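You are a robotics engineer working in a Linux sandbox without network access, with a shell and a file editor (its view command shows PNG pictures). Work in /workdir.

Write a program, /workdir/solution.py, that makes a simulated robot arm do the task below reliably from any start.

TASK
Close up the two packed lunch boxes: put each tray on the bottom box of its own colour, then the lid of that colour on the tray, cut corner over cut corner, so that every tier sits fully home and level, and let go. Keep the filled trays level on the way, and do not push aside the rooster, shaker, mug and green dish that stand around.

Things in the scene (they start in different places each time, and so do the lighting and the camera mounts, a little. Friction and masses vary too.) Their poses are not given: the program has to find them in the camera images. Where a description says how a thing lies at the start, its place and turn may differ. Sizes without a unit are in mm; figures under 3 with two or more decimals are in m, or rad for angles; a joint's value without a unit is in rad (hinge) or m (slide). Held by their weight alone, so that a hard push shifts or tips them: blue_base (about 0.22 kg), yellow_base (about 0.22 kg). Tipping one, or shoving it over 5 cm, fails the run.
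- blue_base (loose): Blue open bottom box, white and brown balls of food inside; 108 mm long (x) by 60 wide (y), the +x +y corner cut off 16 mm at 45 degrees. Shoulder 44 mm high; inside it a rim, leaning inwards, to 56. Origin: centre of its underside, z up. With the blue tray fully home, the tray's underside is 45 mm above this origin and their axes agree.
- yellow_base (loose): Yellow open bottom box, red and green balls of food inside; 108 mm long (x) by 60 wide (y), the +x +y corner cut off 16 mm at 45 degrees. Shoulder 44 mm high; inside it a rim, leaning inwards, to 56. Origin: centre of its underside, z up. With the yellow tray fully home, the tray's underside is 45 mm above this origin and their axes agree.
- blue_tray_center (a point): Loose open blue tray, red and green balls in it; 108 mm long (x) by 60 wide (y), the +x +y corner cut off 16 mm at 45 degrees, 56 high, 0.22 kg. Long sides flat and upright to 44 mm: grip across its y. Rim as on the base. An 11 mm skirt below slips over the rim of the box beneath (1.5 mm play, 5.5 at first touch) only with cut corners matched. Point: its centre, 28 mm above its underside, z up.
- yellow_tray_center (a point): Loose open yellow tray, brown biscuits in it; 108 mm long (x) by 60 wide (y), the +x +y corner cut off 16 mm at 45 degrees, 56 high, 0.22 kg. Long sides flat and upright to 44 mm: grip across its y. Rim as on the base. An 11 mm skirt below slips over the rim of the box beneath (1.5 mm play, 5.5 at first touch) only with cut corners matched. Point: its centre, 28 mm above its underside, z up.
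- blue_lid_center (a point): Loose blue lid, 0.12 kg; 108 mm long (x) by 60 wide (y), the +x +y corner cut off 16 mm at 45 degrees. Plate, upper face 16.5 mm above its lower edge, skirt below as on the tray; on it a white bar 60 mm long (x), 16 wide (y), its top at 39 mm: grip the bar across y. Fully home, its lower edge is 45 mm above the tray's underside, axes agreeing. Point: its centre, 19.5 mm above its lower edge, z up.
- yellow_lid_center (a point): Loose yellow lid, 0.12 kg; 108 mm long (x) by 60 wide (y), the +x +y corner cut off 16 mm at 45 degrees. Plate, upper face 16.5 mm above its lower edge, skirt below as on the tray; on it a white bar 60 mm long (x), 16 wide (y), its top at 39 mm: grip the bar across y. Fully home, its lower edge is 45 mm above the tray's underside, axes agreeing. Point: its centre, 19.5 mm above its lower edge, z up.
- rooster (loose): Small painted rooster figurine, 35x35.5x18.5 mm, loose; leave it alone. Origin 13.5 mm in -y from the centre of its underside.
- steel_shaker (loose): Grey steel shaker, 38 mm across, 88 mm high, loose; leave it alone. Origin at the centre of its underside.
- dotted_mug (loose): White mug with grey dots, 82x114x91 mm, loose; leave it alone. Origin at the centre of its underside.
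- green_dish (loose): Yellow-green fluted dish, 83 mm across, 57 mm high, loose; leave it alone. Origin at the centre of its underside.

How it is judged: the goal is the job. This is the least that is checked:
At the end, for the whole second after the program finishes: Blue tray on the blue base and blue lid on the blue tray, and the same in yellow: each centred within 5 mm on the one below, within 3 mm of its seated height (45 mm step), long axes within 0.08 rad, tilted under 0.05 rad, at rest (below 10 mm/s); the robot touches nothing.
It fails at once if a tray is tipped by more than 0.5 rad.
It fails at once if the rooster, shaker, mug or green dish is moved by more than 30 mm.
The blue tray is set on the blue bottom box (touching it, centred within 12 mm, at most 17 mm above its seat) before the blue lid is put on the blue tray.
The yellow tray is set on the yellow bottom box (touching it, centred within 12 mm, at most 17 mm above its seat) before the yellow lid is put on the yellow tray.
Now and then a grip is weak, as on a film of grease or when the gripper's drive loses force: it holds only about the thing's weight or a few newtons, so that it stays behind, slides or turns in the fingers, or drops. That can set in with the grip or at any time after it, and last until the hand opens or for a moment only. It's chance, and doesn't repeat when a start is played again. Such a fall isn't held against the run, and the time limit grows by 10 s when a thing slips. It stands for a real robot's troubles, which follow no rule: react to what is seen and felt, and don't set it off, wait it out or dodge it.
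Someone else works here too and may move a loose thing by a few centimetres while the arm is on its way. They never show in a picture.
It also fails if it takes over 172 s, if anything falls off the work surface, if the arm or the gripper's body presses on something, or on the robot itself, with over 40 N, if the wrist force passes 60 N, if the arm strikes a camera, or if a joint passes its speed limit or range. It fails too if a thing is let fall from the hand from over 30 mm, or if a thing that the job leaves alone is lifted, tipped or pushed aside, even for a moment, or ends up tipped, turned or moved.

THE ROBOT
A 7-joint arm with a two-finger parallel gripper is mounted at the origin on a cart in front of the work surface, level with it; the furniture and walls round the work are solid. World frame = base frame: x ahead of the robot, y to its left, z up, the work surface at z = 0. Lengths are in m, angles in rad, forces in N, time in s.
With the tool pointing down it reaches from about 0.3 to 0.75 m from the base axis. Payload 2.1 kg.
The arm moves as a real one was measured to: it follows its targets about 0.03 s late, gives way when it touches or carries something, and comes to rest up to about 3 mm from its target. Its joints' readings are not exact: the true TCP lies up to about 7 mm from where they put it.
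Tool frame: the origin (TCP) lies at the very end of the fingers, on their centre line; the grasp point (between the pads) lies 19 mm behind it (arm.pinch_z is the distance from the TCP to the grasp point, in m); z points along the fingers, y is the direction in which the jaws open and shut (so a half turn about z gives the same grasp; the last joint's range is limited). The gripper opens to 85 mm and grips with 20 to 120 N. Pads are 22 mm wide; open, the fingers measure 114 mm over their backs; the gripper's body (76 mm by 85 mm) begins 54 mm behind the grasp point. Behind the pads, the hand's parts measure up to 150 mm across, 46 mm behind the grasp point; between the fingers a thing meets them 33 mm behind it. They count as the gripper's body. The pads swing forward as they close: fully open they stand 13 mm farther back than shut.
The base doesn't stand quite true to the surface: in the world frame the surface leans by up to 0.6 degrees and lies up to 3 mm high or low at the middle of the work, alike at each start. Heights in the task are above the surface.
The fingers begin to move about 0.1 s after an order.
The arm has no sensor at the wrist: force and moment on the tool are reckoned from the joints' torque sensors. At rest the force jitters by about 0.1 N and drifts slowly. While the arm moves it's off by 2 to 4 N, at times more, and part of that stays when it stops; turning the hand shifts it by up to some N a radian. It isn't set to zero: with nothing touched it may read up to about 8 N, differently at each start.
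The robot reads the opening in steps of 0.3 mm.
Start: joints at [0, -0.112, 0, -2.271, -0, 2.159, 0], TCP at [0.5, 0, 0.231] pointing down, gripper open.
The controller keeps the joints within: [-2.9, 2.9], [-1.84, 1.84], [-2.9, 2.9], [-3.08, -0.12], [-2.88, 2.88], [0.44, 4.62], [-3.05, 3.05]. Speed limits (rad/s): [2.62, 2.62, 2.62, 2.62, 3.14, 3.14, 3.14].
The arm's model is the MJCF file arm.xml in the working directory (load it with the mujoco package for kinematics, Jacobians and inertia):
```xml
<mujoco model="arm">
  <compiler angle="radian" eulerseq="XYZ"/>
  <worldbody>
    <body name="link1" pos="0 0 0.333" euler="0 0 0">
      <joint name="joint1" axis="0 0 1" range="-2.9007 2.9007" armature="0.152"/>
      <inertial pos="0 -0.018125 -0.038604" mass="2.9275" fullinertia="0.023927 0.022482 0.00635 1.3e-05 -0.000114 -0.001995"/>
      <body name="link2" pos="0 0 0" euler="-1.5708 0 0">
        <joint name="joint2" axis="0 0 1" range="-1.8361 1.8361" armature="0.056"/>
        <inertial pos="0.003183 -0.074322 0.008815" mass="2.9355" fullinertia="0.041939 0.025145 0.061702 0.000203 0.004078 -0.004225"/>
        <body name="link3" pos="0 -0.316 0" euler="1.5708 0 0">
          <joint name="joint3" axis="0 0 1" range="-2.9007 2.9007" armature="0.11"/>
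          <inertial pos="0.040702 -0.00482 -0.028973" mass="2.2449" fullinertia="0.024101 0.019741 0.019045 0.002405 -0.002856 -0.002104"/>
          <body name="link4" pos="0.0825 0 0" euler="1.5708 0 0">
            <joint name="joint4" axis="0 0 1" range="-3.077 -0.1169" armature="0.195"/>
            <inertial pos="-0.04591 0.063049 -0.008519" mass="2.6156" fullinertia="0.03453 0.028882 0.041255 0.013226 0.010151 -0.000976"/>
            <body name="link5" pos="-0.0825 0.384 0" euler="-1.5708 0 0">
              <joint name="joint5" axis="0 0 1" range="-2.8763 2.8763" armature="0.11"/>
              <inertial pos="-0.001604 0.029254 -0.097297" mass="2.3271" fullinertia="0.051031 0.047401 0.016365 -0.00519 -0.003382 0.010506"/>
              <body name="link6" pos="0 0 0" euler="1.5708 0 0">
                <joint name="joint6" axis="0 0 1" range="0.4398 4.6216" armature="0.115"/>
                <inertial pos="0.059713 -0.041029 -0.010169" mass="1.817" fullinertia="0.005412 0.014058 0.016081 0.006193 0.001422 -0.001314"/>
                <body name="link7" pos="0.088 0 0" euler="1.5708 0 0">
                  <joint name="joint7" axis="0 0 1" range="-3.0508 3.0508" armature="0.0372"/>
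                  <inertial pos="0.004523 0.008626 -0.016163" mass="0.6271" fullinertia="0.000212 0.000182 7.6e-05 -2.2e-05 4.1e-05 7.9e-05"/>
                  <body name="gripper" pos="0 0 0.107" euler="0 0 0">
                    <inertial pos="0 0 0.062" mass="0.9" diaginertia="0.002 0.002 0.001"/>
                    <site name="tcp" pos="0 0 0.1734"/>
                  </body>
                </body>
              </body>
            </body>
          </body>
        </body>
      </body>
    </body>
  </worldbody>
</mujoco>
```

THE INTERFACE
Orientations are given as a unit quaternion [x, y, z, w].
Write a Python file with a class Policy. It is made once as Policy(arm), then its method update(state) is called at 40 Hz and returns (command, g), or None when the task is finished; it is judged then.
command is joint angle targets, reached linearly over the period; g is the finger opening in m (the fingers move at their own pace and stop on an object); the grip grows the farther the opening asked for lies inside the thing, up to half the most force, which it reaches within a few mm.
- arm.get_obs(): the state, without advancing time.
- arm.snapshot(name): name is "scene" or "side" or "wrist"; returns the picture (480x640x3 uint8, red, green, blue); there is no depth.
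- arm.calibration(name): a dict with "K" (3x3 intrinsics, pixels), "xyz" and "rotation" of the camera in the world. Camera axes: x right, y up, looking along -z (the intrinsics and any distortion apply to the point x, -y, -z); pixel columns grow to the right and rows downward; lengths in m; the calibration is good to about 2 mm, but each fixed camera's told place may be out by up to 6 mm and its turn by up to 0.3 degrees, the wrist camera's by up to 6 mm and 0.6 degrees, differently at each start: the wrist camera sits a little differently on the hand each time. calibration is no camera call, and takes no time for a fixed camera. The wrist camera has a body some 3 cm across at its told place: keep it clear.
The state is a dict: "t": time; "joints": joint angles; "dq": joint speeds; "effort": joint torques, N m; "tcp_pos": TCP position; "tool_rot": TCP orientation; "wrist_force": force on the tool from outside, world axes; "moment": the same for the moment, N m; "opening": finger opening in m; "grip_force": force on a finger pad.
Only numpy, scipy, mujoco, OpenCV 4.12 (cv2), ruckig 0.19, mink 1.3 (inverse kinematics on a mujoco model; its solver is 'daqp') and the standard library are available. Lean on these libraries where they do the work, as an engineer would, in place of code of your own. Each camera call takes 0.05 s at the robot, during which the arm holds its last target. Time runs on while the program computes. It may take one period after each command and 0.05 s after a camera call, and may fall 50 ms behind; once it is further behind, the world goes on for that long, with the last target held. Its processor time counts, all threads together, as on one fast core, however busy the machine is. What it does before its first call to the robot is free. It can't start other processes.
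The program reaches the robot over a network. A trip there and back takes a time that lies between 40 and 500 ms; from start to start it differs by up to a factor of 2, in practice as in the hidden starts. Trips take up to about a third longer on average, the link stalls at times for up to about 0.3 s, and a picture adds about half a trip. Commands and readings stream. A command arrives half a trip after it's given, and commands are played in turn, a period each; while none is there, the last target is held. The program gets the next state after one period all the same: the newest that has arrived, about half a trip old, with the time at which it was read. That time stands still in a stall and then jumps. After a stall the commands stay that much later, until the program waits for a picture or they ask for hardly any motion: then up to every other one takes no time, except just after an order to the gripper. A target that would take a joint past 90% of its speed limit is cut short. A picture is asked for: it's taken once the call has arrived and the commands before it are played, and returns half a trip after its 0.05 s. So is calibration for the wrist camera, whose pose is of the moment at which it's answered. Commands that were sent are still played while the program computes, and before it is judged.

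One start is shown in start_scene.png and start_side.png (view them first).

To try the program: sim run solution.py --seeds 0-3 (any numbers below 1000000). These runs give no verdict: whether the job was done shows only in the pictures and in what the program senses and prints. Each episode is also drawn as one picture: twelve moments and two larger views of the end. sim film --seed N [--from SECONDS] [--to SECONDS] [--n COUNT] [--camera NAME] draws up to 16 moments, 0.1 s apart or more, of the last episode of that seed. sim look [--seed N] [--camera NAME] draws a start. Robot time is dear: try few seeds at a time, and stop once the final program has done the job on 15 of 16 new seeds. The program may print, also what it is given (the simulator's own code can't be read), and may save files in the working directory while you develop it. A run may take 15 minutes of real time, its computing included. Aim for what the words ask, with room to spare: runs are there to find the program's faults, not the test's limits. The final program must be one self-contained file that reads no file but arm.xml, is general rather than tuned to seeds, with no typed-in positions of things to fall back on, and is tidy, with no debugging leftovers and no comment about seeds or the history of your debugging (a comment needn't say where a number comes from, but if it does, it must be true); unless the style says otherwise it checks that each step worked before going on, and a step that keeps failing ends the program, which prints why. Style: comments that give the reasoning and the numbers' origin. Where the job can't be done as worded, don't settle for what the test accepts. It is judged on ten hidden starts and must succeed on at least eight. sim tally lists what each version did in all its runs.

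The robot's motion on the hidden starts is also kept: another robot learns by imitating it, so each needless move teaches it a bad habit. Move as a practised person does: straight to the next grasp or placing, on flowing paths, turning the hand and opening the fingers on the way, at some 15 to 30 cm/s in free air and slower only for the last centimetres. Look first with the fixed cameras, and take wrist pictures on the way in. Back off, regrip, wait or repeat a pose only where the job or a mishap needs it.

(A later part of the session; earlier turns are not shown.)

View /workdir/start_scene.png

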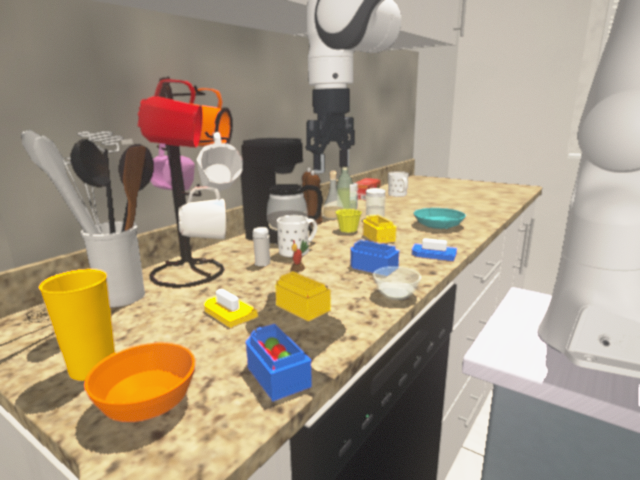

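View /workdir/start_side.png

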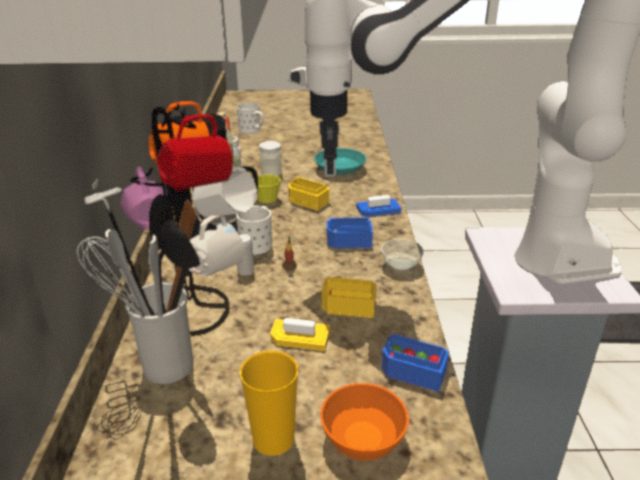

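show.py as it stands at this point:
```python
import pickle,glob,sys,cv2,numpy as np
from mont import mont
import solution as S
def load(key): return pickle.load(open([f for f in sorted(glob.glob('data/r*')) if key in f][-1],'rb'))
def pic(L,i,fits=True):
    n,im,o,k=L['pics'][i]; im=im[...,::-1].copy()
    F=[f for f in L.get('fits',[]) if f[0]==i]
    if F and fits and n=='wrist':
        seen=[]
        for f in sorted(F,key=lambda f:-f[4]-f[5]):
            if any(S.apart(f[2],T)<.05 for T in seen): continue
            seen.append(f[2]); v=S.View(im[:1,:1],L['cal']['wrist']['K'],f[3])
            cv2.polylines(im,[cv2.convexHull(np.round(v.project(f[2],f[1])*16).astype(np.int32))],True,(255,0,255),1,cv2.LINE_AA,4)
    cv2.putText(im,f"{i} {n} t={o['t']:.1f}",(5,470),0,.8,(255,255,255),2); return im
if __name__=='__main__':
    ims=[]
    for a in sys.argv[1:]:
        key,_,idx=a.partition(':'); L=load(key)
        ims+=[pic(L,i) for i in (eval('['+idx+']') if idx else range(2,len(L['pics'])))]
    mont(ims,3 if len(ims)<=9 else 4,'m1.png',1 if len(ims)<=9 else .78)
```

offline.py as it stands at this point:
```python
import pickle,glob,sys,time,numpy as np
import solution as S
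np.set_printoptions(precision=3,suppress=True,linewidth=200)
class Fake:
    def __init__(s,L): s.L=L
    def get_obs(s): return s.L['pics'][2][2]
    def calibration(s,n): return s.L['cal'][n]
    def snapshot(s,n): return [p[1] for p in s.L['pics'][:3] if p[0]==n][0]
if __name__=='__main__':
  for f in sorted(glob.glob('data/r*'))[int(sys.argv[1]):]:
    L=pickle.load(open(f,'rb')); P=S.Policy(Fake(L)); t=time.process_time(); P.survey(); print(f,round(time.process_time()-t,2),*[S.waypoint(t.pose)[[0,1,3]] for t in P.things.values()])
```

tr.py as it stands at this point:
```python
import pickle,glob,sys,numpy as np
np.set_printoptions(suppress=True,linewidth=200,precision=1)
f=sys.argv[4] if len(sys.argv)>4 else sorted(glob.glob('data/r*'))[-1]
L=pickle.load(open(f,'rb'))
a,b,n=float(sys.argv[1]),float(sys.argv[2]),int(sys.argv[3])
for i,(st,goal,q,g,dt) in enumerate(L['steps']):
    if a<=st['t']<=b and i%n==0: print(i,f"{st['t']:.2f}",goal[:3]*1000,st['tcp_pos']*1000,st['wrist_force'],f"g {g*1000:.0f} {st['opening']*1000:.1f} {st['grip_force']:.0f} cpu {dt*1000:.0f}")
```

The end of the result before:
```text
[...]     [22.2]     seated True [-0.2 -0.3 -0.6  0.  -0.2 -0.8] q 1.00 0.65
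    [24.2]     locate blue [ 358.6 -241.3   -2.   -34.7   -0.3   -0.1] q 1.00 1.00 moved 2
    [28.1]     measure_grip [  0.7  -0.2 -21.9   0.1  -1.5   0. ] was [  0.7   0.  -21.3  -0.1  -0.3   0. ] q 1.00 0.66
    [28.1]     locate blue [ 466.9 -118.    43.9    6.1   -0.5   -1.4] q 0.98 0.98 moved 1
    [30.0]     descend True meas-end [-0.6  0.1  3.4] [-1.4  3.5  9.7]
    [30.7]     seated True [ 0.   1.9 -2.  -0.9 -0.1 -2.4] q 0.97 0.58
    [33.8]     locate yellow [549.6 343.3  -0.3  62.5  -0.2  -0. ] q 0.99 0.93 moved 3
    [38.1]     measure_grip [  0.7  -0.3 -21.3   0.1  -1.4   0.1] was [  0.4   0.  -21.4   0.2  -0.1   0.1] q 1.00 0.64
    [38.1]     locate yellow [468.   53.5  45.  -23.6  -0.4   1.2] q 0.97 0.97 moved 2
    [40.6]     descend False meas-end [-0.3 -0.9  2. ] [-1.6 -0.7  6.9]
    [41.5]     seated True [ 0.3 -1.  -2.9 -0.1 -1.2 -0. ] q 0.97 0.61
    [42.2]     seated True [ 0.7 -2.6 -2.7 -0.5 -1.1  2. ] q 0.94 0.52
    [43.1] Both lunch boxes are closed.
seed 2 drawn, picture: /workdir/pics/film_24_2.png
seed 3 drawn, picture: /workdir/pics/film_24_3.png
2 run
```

```bash
cd /workdir; rm m1.png; python show.py 5358:9,10,11,13,14 3533:10,11,13,15
```

View /workdir/m1.png

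View /workdir/pics/film_24_2.png

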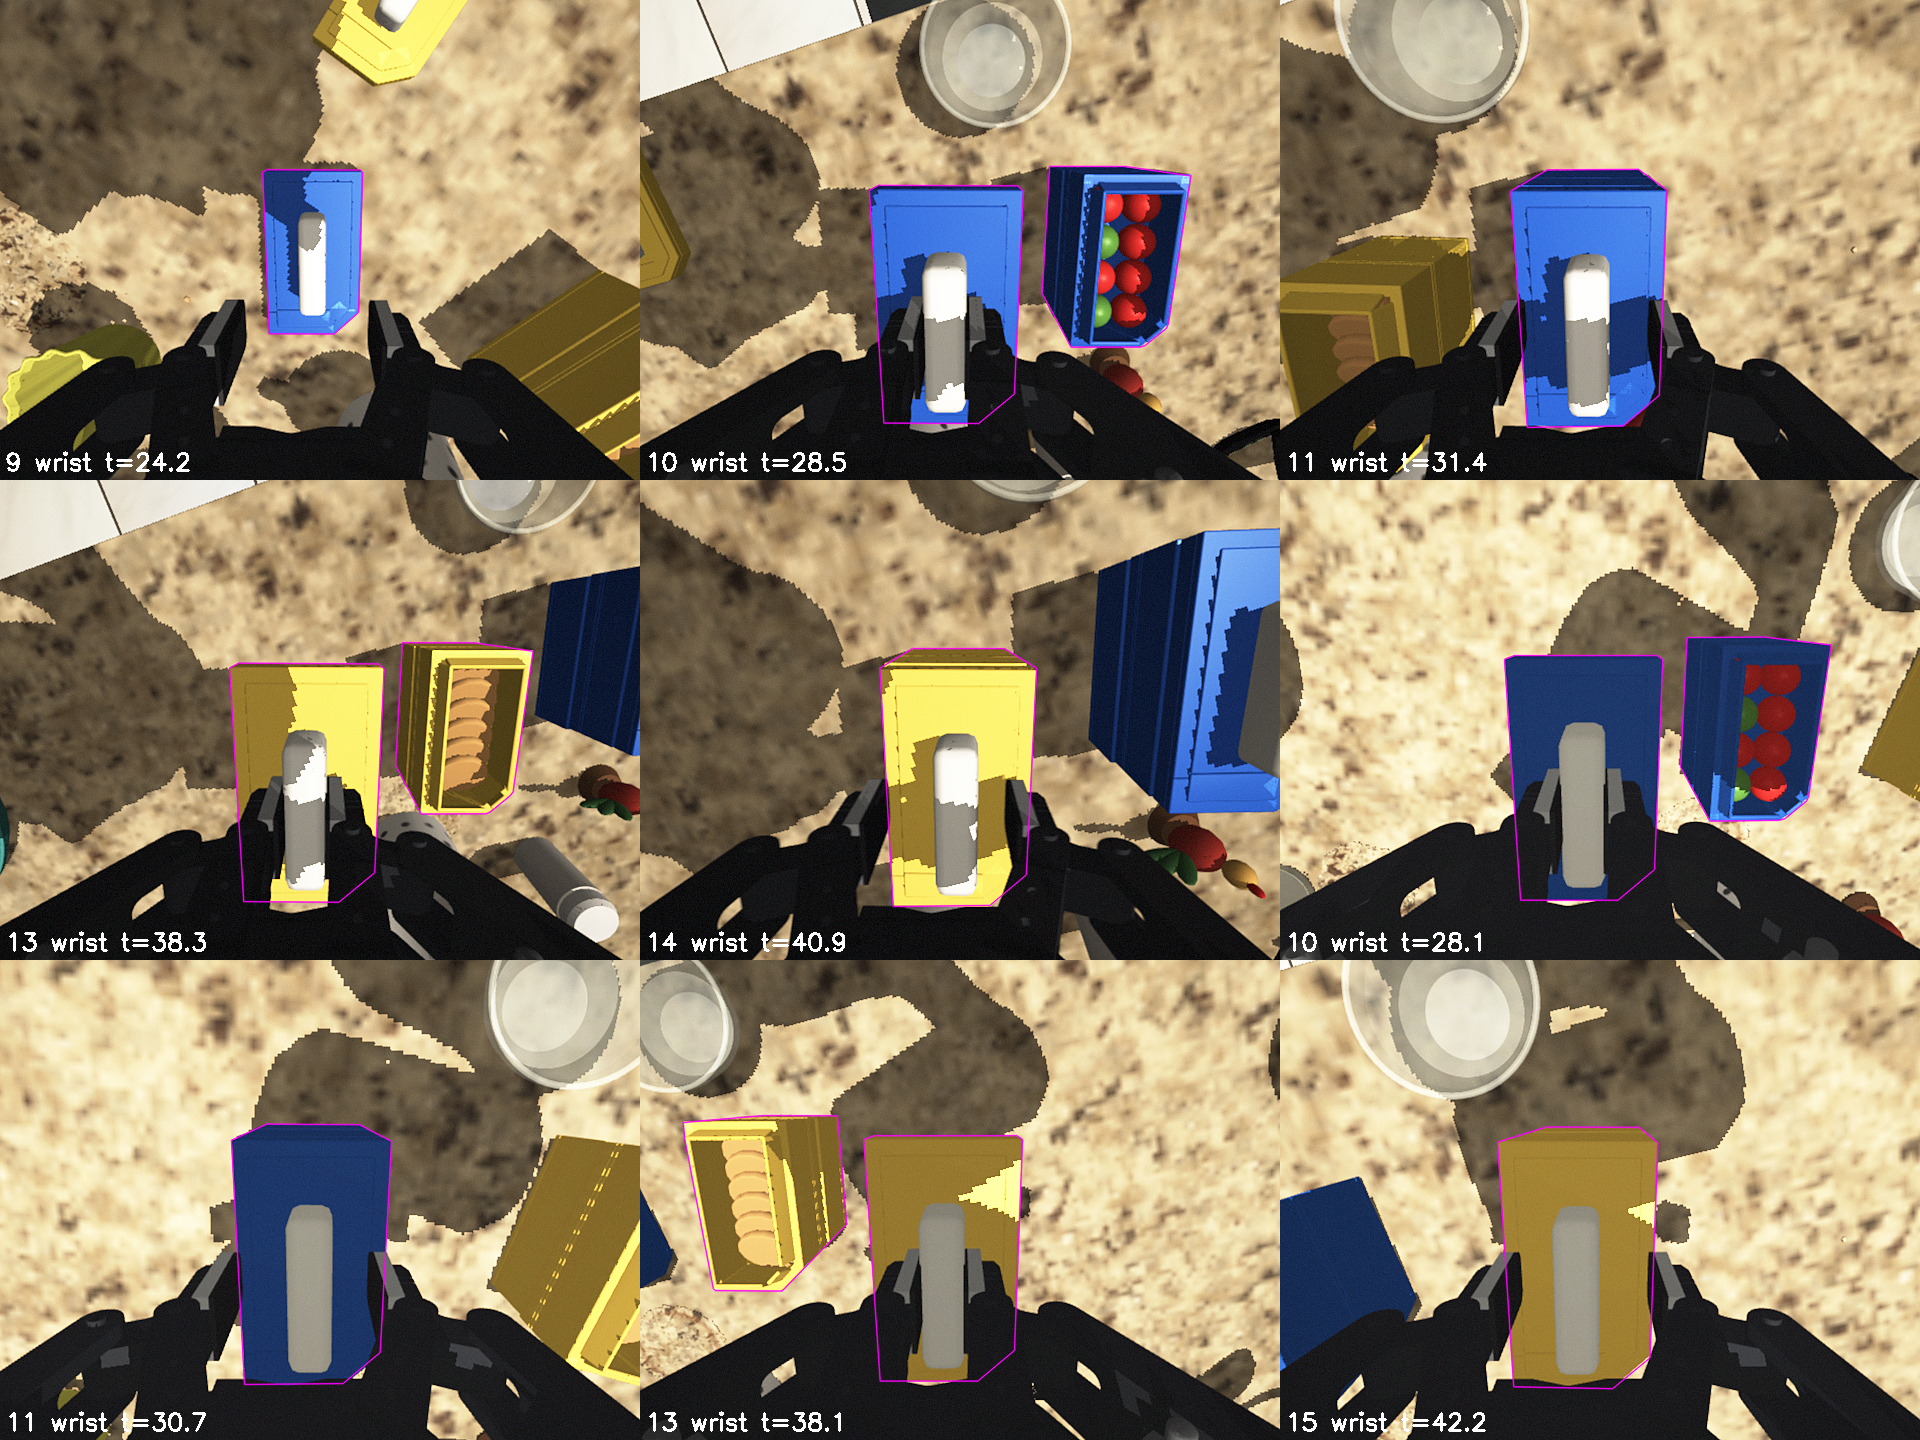

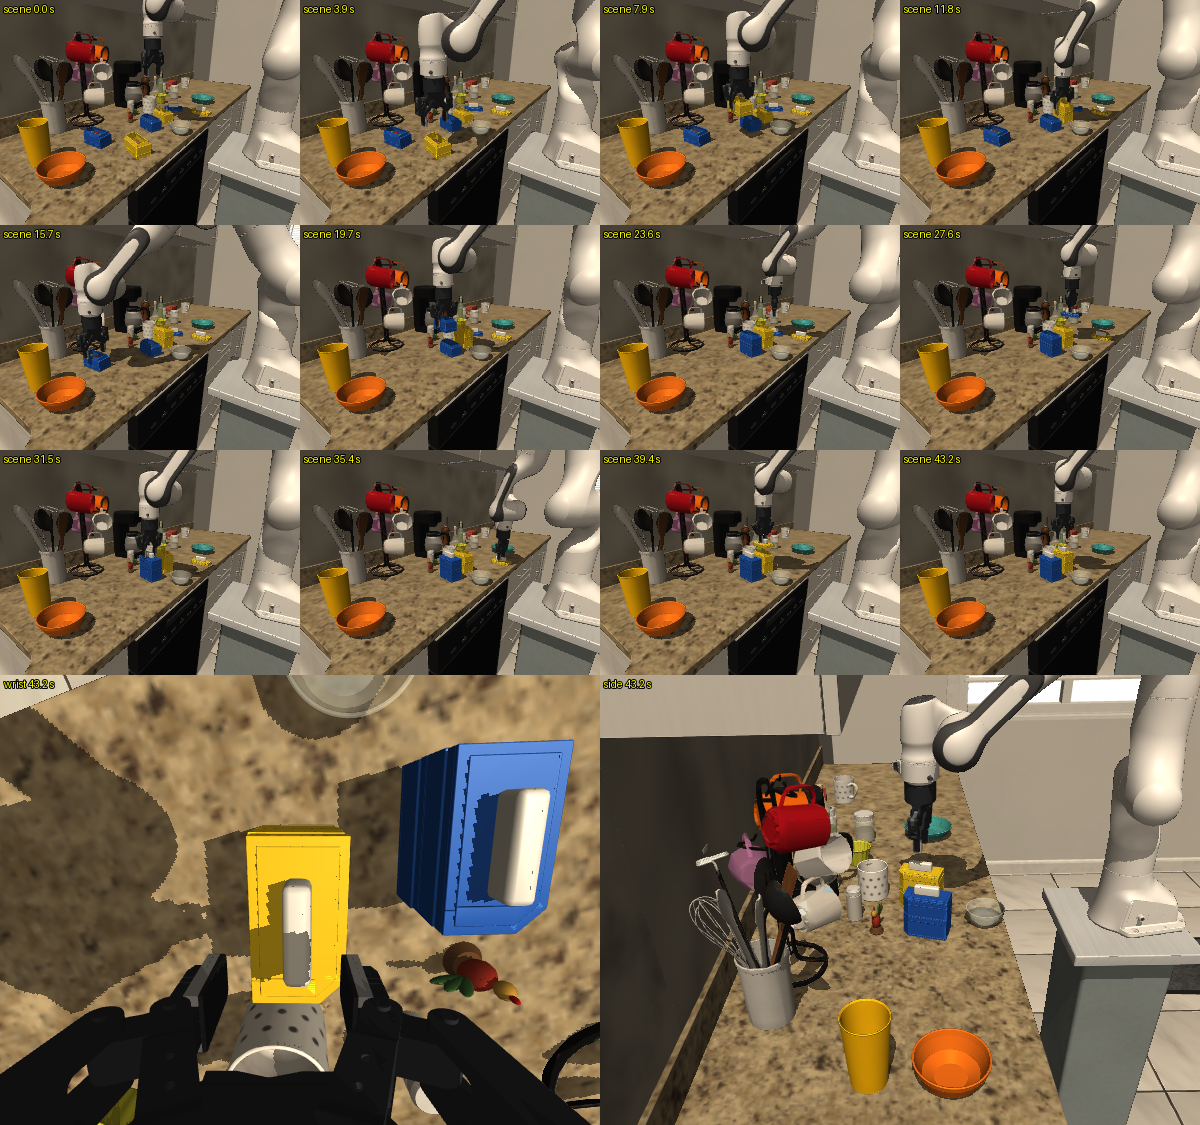

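```bash
cd /workdir; cat > t11.py <<'E'
from show import *
from offline import Fake
np.set_printoptions(precision=1,suppress=True,linewidth=200)
def f6(T): return np.r_[T[:3,3]*1000,S.waypoint(T)[3:]*100]
def view(L,i):
    r=S.Robot(Fake(L)); r.K=L['cal']['wrist']['K']; r.mount=L['mount']; r.arm.snapshot=lambda n:L['pics'][i][1]; r.arm.get_obs=lambda:L['pics'][i][2]; return r.wrist_view()
def best(L,i,nz): return max([f for f in L['fits'] if f[0]==i and abs(f[1][:,2].min()-nz)<1e-6 and len(f[1])==(15 if nz>-.05 else 10)],key=lambda f:f[4])[2]
if __name__=='__main__':
  ims=[]
  for key,i,it,il,col in (('5358',10,8,11,'blue'),('5358',13,5,14,'yellow'),('3533',10,8,11,'blue'),('3533',13,5,15,'yellow')):
    L=load(key); v=view(L,i); T=best(L,i,-.045); print('tray after',f6(best(L,it,-.045)),'lid after',f6(best(L,il,-.09)))
    T0=best(L,it-1,0) if 0 else best(L,it,-.045); T0=S.level(T0,T0[2,3])
    for ins in (.008,.007,.006):
      S.RIM_INSET=ins; sh=S.Shape(-.045,.044,.056)
      for sp in ((.05,.05,.005,.005,.005,.3),(.05,.05,.005,.001,.001,.3),(.05,.05,.0002,.001,.001,.3)):
        F=v.fit(sh,col,T0,sp); print('   ',ins,sp[2:4],f6(F.pose),round(F.quality,2))
    S.RIM_INSET=.008; sh=S.Shape(-.045,.044,.056)
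    uv,n,l=v.outline(sh,sh.fine,T0); uv,n=uv[l>.5],n[l>.5]; off,f=v.edge_offsets(col,uv,n,8)
    big=cv2.resize(L['pics'][i][1][...,::-1],None,fx=4,fy=4,interpolation=cv2.INTER_CUBIC)
    for p,nn,oo in zip(uv,n,off):
        a=(p+.5)*4; cv2.circle(big,tuple(a.astype(int)),2,(255,0,255),-1)
    c=(uv.mean(0)*4); ims.append(cv2.getRectSubPix(big,(800,900),(float(c[0]),float(c[1]))))
  mont(ims,2,'m1.png')
E
python t11.py
```

View /workdir/m1.png

```text
tray after [481.9  49.3  45.5 -29.2  -2.8  -1.2] lid after [482.2  51.7  87.7 -28.7  -2.2  -3. ]
    0.008 (0.005, 0.005) [483.5  50.1  44.4 -29.4  -1.4  -0.9] 0.98
    0.008 (0.005, 0.001) [483.1  50.   45.  -28.9  -0.   -0.1] 0.85
    0.008 (0.0002, 0.001) [482.9  49.8  45.5 -28.8  -0.   -0.1] 0.81
    0.007 (0.005, 0.005) [483.6  50.1  44.1 -29.2  -1.4  -0.8] 0.92
    0.007 (0.005, 0.001) [483.3  49.9  45.  -28.7  -0.   -0.1] 0.9
    0.007 (0.0002, 0.001) [483.2  49.7  45.5 -28.6  -0.   -0. ] 0.83
    0.006 (0.005, 0.005) [483.8  50.3  42.2 -29.3  -1.4  -0.5] 0.91
    0.006 (0.005, 0.001) [483.7  50.3  42.3 -28.9  -0.   -0.1] 0.89
    0.006 (0.0002, 0.001) [483.5  49.1  45.3 -28.   -0.    0.1] 0.75
tray after [492.4 -76.5  46.6 -31.6  -2.2  -1.6] lid after [492.6 -74.2  88.6 -31.7  -2.   -3.1]
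    0.008 (0.005, 0.005) [492.5 -79.   45.2 -32.   -1.   -0.9] 0.98
    0.008 (0.005, 0.001) [492.4 -79.1  45.5 -31.7  -0.   -0.1] 0.98
    0.008 (0.0002, 0.001) [492.1 -79.5  46.5 -31.6  -0.   -0. ] 0.97
    0.007 (0.005, 0.005) [492.5 -79.   45.2 -31.9  -1.   -0.9] 0.93
    0.007 (0.005, 0.001) [492.4 -79.1  45.6 -31.7  -0.   -0.1] 0.93
    0.007 (0.0002, 0.001) [492.2 -79.5  46.6 -31.5  -0.   -0. ] 0.93
    0.006 (0.005, 0.005) [492.7 -78.9  43.8 -32.   -1.   -0.8] 0.93
    0.006 (0.005, 0.001) [492.6 -78.9  44.  -32.   -0.   -0.1] 0.91
    0.006 (0.0002, 0.001) [492.4 -79.8  46.5 -31.2  -0.    0. ] 0.8
tray after [ 467.  -117.4   44.5    5.5   -0.6   -1.7] lid after [ 466.6 -115.5   86.9    5.2   -0.6   -3.7]
    0.008 (0.005, 0.005) [ 466.9 -118.    44.1    6.2   -0.4   -1. ] 0.98
    0.008 (0.005, 0.001) [ 466.9 -118.2   44.6    6.3   -0.    -0.1] 0.95
    0.008 (0.0002, 0.001) [ 466.9 -118.2   44.5    6.3   -0.    -0.1] 0.95
    0.007 (0.005, 0.005) [ 466.9 -118.    43.9    6.2   -0.4   -1. ] 0.97
    0.007 (0.005, 0.001) [ 466.9 -118.2   44.5    6.3   -0.    -0.1] 0.92
    0.007 (0.0002, 0.001) [ 466.9 -118.2   44.5    6.3   -0.    -0.1] 0.92
    0.006 (0.005, 0.005) [ 466.9 -117.9   42.2    6.    -0.5   -0.6] 0.98
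    0.006 (0.005, 0.001) [ 466.9 -118.    42.6    6.2   -0.1   -0.1] 0.97
    0.006 (0.0002, 0.001) [ 466.8 -118.8   44.3    6.2   -0.     0. ] 0.84
tray after [469.1  51.9  44.6 -23.3  -0.8   1.7] lid after [467.8  50.4  87.3 -24.1  -1.5   3.2]
    0.008 (0.005, 0.005) [468.   53.7  45.3 -23.7  -0.3   0.9] 0.97
    0.008 (0.005, 0.001) [468.   53.6  45.7 -24.1  -0.    0.1] 0.94
    0.008 (0.0002, 0.001) [468.1  53.1  44.8 -24.2   0.    0.1] 0.93
    0.007 (0.005, 0.005) [468.2  53.7  44.5 -23.8  -0.1   0.2] 0.96
    0.007 (0.005, 0.001) [468.2  53.7  44.6 -24.   -0.    0. ] 0.93
    0.007 (0.0002, 0.001) [468.2  53.7  44.6 -23.9  -0.    0. ] 0.94
    0.006 (0.005, 0.005) [468.3  53.3  42.9 -24.    0.1  -0.2] 0.95
    0.006 (0.005, 0.001) [468.3  53.3  42.8 -24.    0.   -0. ] 0.97
    0.006 (0.0002, 0.001) [468.2  54.4  44.4 -23.6  -0.   -0. ] 0.92
```

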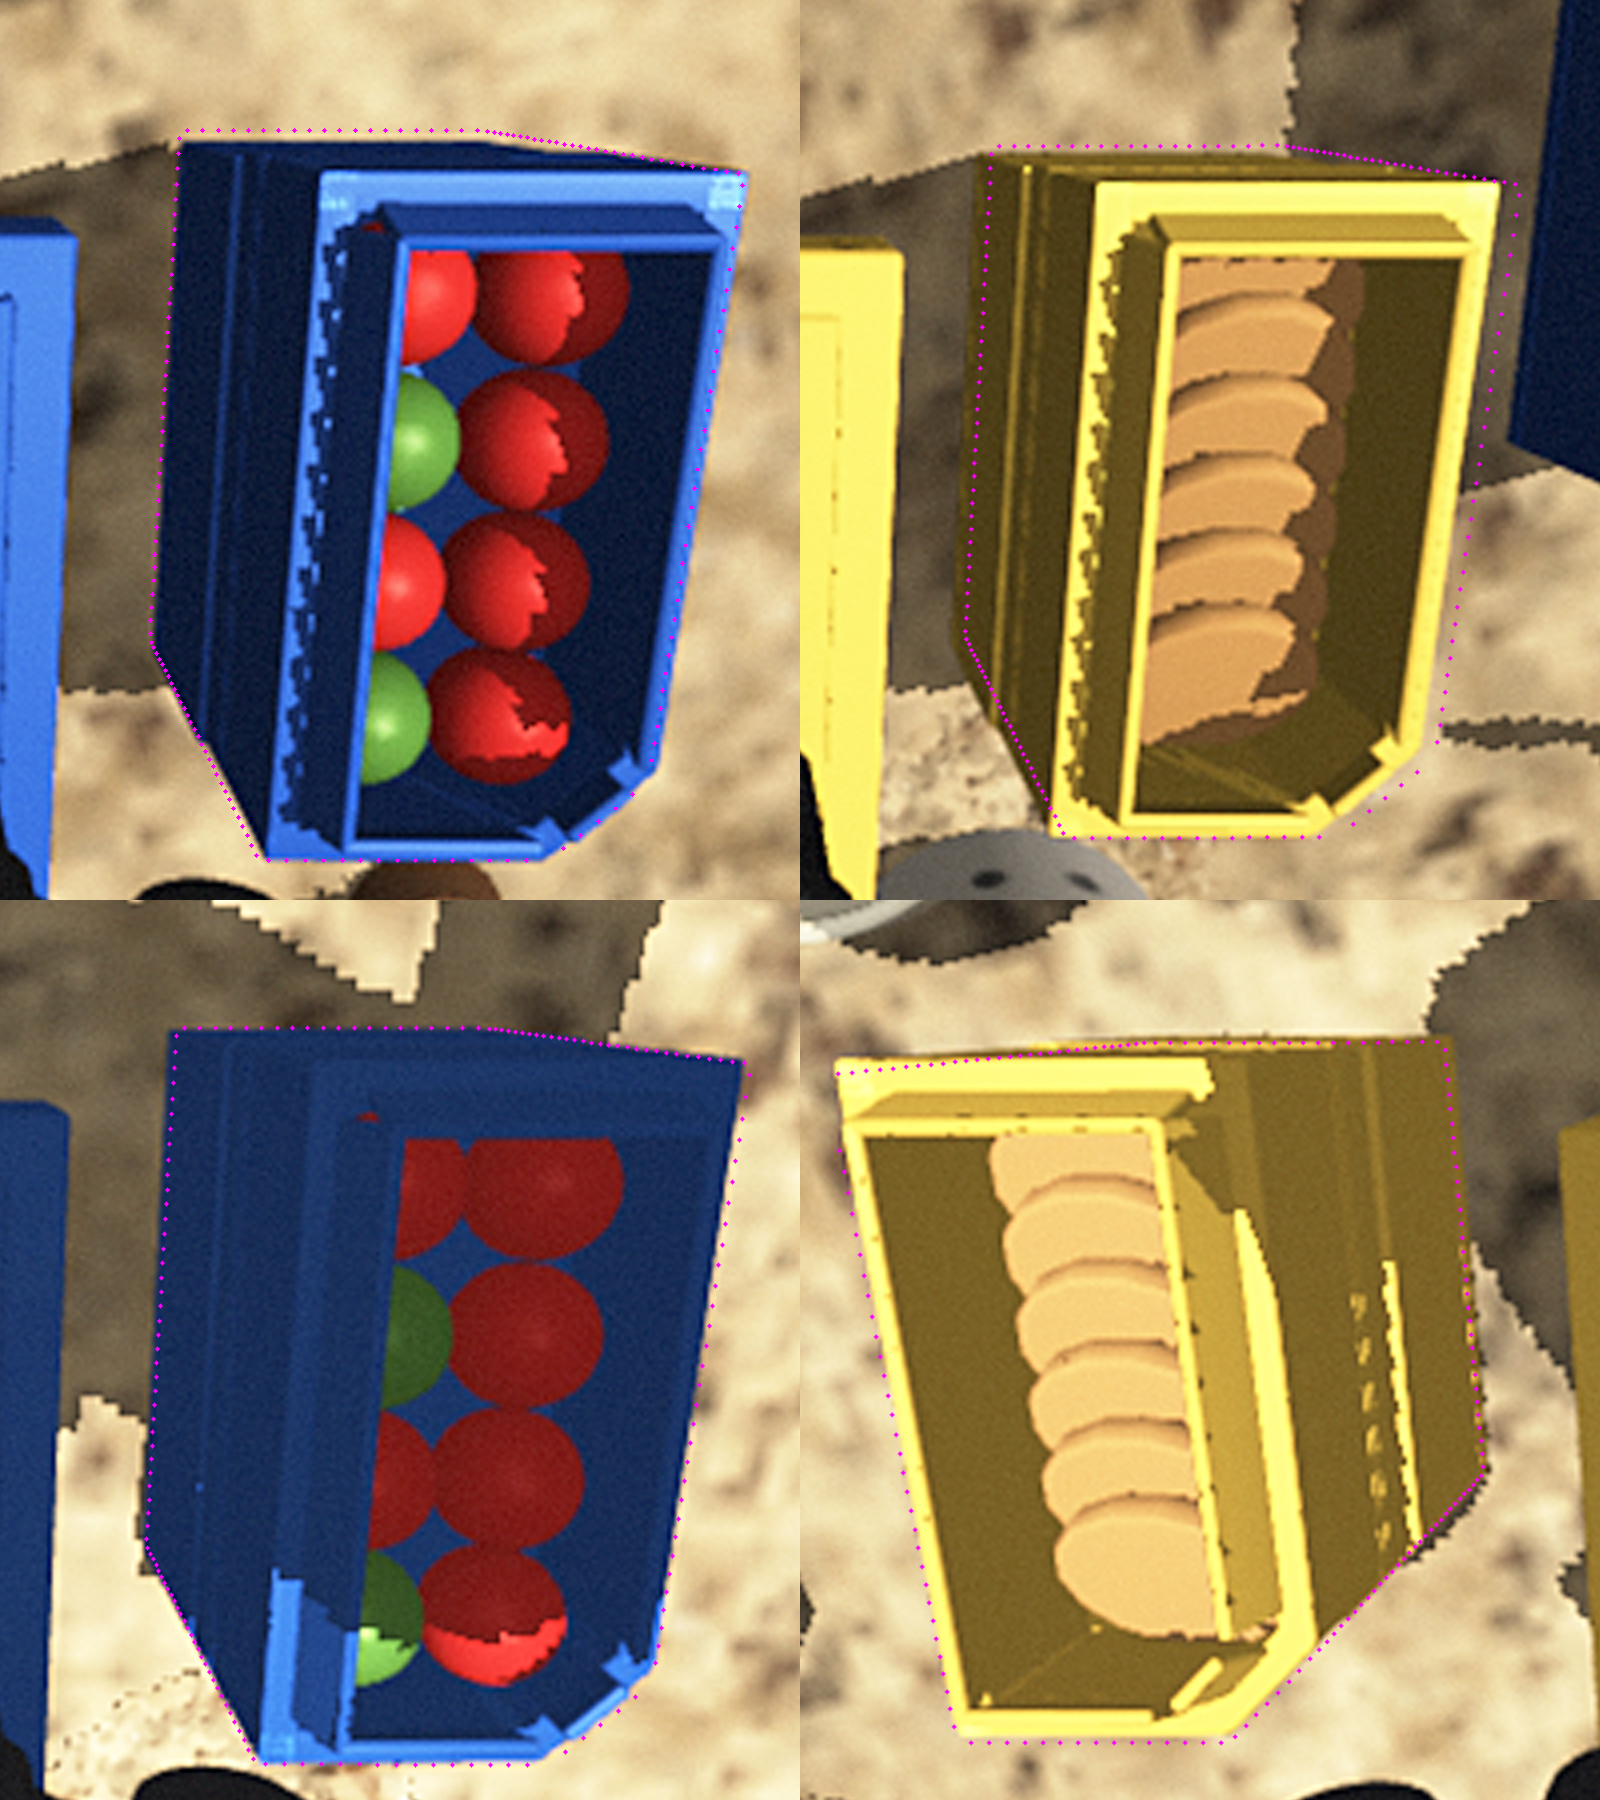

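```bash
cd /workdir; cat > t12.py <<'E'
from t11 import *
def rect(v):
    x,y=np.meshgrid(np.arange(.3,.7,.001),np.arange(-.42,.42,.001),indexing='ij'); uv=v.project(np.eye(4),np.c_[x.ravel(),y.ravel(),0*x.ravel()]).reshape(*x.shape,2).astype(np.float32)
    r,g,b=cv2.split(v.rgb); ok=((r>1.05*g)&(r<1.35*g)&(g>1.1*b)&(g<1.45*b)&(r>100)).astype(np.float32)*v.clear
    ok=cv2.erode(cv2.morphologyEx(ok,cv2.MORPH_CLOSE,np.ones((5,5))),np.ones((9,9)))
    G=cv2.remap(np.log(g+5),uv,None,1); M=cv2.remap(ok,uv,None,1); G=cv2.GaussianBlur(G,(0,0),1)-cv2.GaussianBlur(G,(0,0),4); return np.clip(G,-.1,.1)*M
for key in ('5358','3533'):
    L=load(key); A=rect(view(L,2))
    for i in range(3,len(L['pics'])):
        B=rect(view(L,i)); m=cv2.matchTemplate(np.pad(A,8),B,cv2.TM_CCORR_NORMED); m=cv2.resize(m,None,fx=5,fy=5,interpolation=cv2.INTER_CUBIC); k=np.unravel_index(m.argmax(),m.shape)
        o=L['pics'][i][2]; n=L['pics'][i][3]
        print(key,i,f"t={o['t']:.1f}",o['tcp_pos']*1000,'err',(o['tcp_pos']-L['steps'][n-1][1][:3])*1000,'dq',np.abs(o['dq']).max().round(3),'appears shifted',-((np.array(k)+.5)/5-.5-8),m.max().round(2))
E
python t12.py; python tr.py 39.4 41.4 2 data/r1799216659990375358.pkl
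```

```text
5358 3 t=4.1 [389.5 259.  104.6] err [-0.5 -1.  -0.4] dq 0.001 appears shifted [-1.4 -0.4] 0.18
5358 4 t=8.8 [530.8  43.7 126.2] err [-0.8 -0.1 -2. ] dq 0.004 appears shifted [0.2 0.2] 0.42
5358 5 t=11.7 [492.  -75.6  55.3] err [ 0.3  0.1 -0.7] dq 0.009 appears shifted [ 0.6 -1.2] 0.19
5358 6 t=14.4 [559.9 308.9 104.2] err [-0.1 -1.1 -0.8] dq 0.001 appears shifted [-2.2 -1.8] 0.17
5358 7 t=18.7 [517.  169.7 135.9] err [-0.7 -0.9 -2.3] dq 0.002 appears shifted [-0.6  0.4] 0.21
5358 8 t=21.7 [481.6  50.3  54.4] err [ 0.2 -0.1 -1. ] dq 0.003 appears shifted [ 0.2 -0.6] 0.3
5358 9 t=24.2 [ 528.5 -261.1  104.3] err [-0.3 -0.6 -0.7] dq 0.001 appears shifted [ 1.6 -1.6] 0.1
5358 10 t=28.5 [451.4 -49.7 161.2] err [-0.4 -0.2 -1.4] dq 0.001 appears shifted [ 1.  -0.4] 0.34
5358 11 t=31.4 [481.7  50.8 106.5] err [-0.4 -0.5 -1.2] dq 0.002 appears shifted [ 0.6 -0.4] 0.42
5358 12 t=33.9 [ 369.7 -270.4  104. ] err [-0.3 -0.4 -1. ] dq 0.002 appears shifted [ 1.4 -3.4] 0.17
5358 13 t=38.3 [ 459.9 -175.4  175.9] err [-0.7 -0.4 -1.3] dq 0.033 appears shifted [ 0.8 -3.8] 0.31
5358 14 t=40.9 [492.  -78.6 106.8] err [-0.5 -0.3 -0.4] dq 0.001 appears shifted [ 1.4 -0.6] 0.27
3533 3 t=4.4 [ 499.3 -299.9  104.2] err [-0.7  0.1 -0.8] dq 0.002 appears shifted [-1.4  1.6] 0.13
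3533 4 t=9.0 [444.4 -49.  128. ] err [-0.6 -0.4 -1.8] dq 0.004 appears shifted [-0.2 -0.4] 0.26
3533 5 t=11.7 [468.7  51.6  53.6] err [ 0.4 -0.5 -1. ] dq 0.004 appears shifted [0.2 0.6] 0.18
3533 6 t=14.1 [339.6 289.3 104.5] err [-0.4 -0.7 -0.5] dq 0.001 appears shifted [-1.4  3.2] 0.14
3533 7 t=19.5 [458.9   8.5 137.5] err [-0.8 -0.1 -1.8] dq 0.004 appears shifted [-0.2  0.4] 0.35
3533 8 t=22.2 [ 466.5 -117.1   55. ] err [ 0.4 -0.1 -1.1] dq 0.001 appears shifted [ 0.4 -0.6] 0.11
3533 9 t=24.2 [ 359.6 -240.2  104.2] err [-0.4 -0.2 -0.8] dq 0.002 appears shifted [-0.8 -2.2] 0.09
3533 10 t=28.1 [ 471.8 -220.4  162. ] err [-0.3 -0.2 -1.1] dq 0.002 appears shifted [-0.4 -1.4] 0.12
3533 11 t=30.7 [ 465.8 -117.4  107. ] err [-0.3 -0.5 -0.7] dq 0.002 appears shifted [ 0.4 -0.6] 0.18
3533 12 t=33.8 [550.3 339.  103.8] err [ 0.3 -1.  -1.2] dq 0.002 appears shifted [ 0.2 -0.4] 0.19
3533 13 t=38.1 [497.6 175.3 173.8] err [-0.6  0.1 -1.4] dq 0.006 appears shifted [-1.   2.4] 0.27
3533 14 t=41.5 [466.9  52.4 108.4] err [-0.3 -0.9  2. ] dq 0.001 appears shifted [-0.4  0.6] 0.32
3533 15 t=42.2 [466.8  52.8 106.1] err [-0.5 -0.5 -0.3] dq 0.002 appears shifted [-0.   0.8] 0.29
1332 39.42 [492.6 -78.2 128.3] [491.6 -77.5 148.2] [ 0.2 -2.2 -3.2] g 0 14.9 59 cpu 0
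1334 39.48 [492.6 -78.2 125.8] [491.6 -77.6 142.3] [-0.2 -1.7 -4.9] g 0 14.9 59 cpu 0
1336 39.52 [492.6 -78.2 123.7] [491.5 -78.  137. ] [-0.3 -1.9 -4.8] g 0 14.9 59 cpu 0
1338 39.58 [492.6 -78.2 122. ] [491.4 -78.2 131.8] [-0.5 -2.3 -4.7] g 0 14.9 59 cpu 0
1340 39.62 [492.6 -78.2 120.5] [491.4 -78.2 128.8] [-0.7 -1.8 -4.3] g 0 14.9 59 cpu 0
1342 39.67 [492.6 -78.2 119. ] [491.4 -78.2 125.8] [-0.5 -1.7 -4.1] g 0 14.9 59 cpu 0
1344 39.73 [492.6 -78.2 117.5] [491.5 -78.1 123.6] [-0.1 -1.8 -4.1] g 0 14.9 59 cpu 0
1346 39.78 [492.6 -78.2 116. ] [491.7 -78.1 121.7] [-0.7 -1.6 -3.7] g 0 14.9 59 cpu 0
1348 39.83 [492.6 -78.2 114.5] [491.7 -78.1 120.6] [-1.  -0.9 -3.9] g 0 14.9 59 cpu 0
1350 39.85 [492.6 -78.2 113. ] [491.7 -78.1 120. ] [-0.9 -0.8 -4. ] g 0 14.9 59 cpu 0
1352 39.92 [492.6 -78.2 111.6] [491.7 -78.1 118.2] [-1.1 -0.7 -3.7] g 0 14.9 59 cpu 0
1354 39.96 [492.6 -78.2 110.2] [491.6 -78.1 117.3] [-1.3 -1.  -3.2] g 0 14.9 59 cpu 0
1356 40.02 [492.6 -78.2 109. ] [491.6 -78.1 115.3] [-1.4 -1.4 -3.5] g 0 14.9 59 cpu 0
1358 40.08 [492.6 -78.2 108. ] [491.6 -78.1 113.6] [-1.1 -1.  -3.7] g 0 14.9 59 cpu 0
1360 40.12 [492.6 -78.2 107.2] [491.7 -78.  112. ] [-0.9 -0.7 -3.5] g 0 14.9 59 cpu 1
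1362 40.18 [492.6 -78.2 106.6] [492.  -77.8 110.5] [-0.4 -1.4 -3.1] g 0 14.9 59 cpu 1
1364 40.23 [492.6 -78.2 106.1] [492.1 -77.6 109.5] [-0.  -1.4 -2.7] g 0 14.9 59 cpu 0
1366 40.26 [492.6 -78.2 106. ] [492.2 -77.5 108.9] [-2.  -0.8  4.9] g 50 14.9 60 cpu 3
1368 40.33 [492.6 -78.2 106.1] [492.3 -77.5 108.9] [-1.2 -1.2  2.6] g 50 14.9 60 cpu 0
1370 40.37 [492.6 -78.2 106.3] [492.3 -77.5 108.9] [-1.3 -1.1  2.4] g 50 14.9 60 cpu 0
1372 40.38 [492.6 -78.2 106.4] [492.3 -77.5 108.9] [-1.2 -1.   2.8] g 50 14.9 60 cpu 0
1374 40.47 [492.6 -78.2 106.7] [492.3 -77.5 108.9] [-1.6 -0.9  4. ] g 50 14.9 60 cpu 0
1376 40.52 [492.6 -78.2 107. ] [492.3 -77.5 108.9] [-2.  -0.9  4.2] g 50 14.9 60 cpu 0
1378 40.58 [492.6 -78.2 107.2] [492.3 -77.6 108.8] [-0.1 -2.3 -1.4] g 50 17.2 0 cpu 0
1380 40.95 [492.6 -78.2 107.6] [492.  -78.6 106.8] [-0.7 -1.  -2.8] g 50 49.9 0 cpu 0
1382 40.98 [492.6 -78.2 108.5] [492.  -78.6 106.8] [-0.7 -1.2 -2.7] g 50 49.9 0 cpu 0
1384 41.05 [492.6 -78.2 110. ] [492.  -78.6 106.8] [-0.5 -1.1 -2.7] g 50 49.9 0 cpu 1
1386 41.10 [492.6 -78.2 112.7] [492.  -78.6 106.8] [-0.9 -1.3 -2.8] g 50 49.9 0 cpu 1
1388 41.15 [492.6 -78.2 116.7] [492.  -78.6 106.8] [-0.6 -1.3 -3. ] g 50 49.9 0 cpu 1
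1390 41.20 [492.6 -78.2 122.1] [492.2 -78.6 106.9] [-0.7 -1.2 -3.1] g 50 49.9 0 cpu 1
1392 41.24 [492.6 -78.2 128.4] [492.5 -78.6 107.4] [-0.6 -0.7 -3.1] g 50 49.9 0 cpu 1
1394 41.28 [492.6 -78.2 135.5] [493.  -78.7 108.6] [-0.2 -1.  -3.9] g 50 49.9 0 cpu 0
1396 41.34 [492.6 -78.2 142.7] [493.4 -78.8 112. ] [-0.5 -1.4 -4.5] g 50 49.9 0 cpu 0
1398 41.38 [492.6 -78.2 149.3] [493.4 -78.9 115.9] [-0.6 -1.1 -4.5] g 50 49.9 0 cpu 0
```

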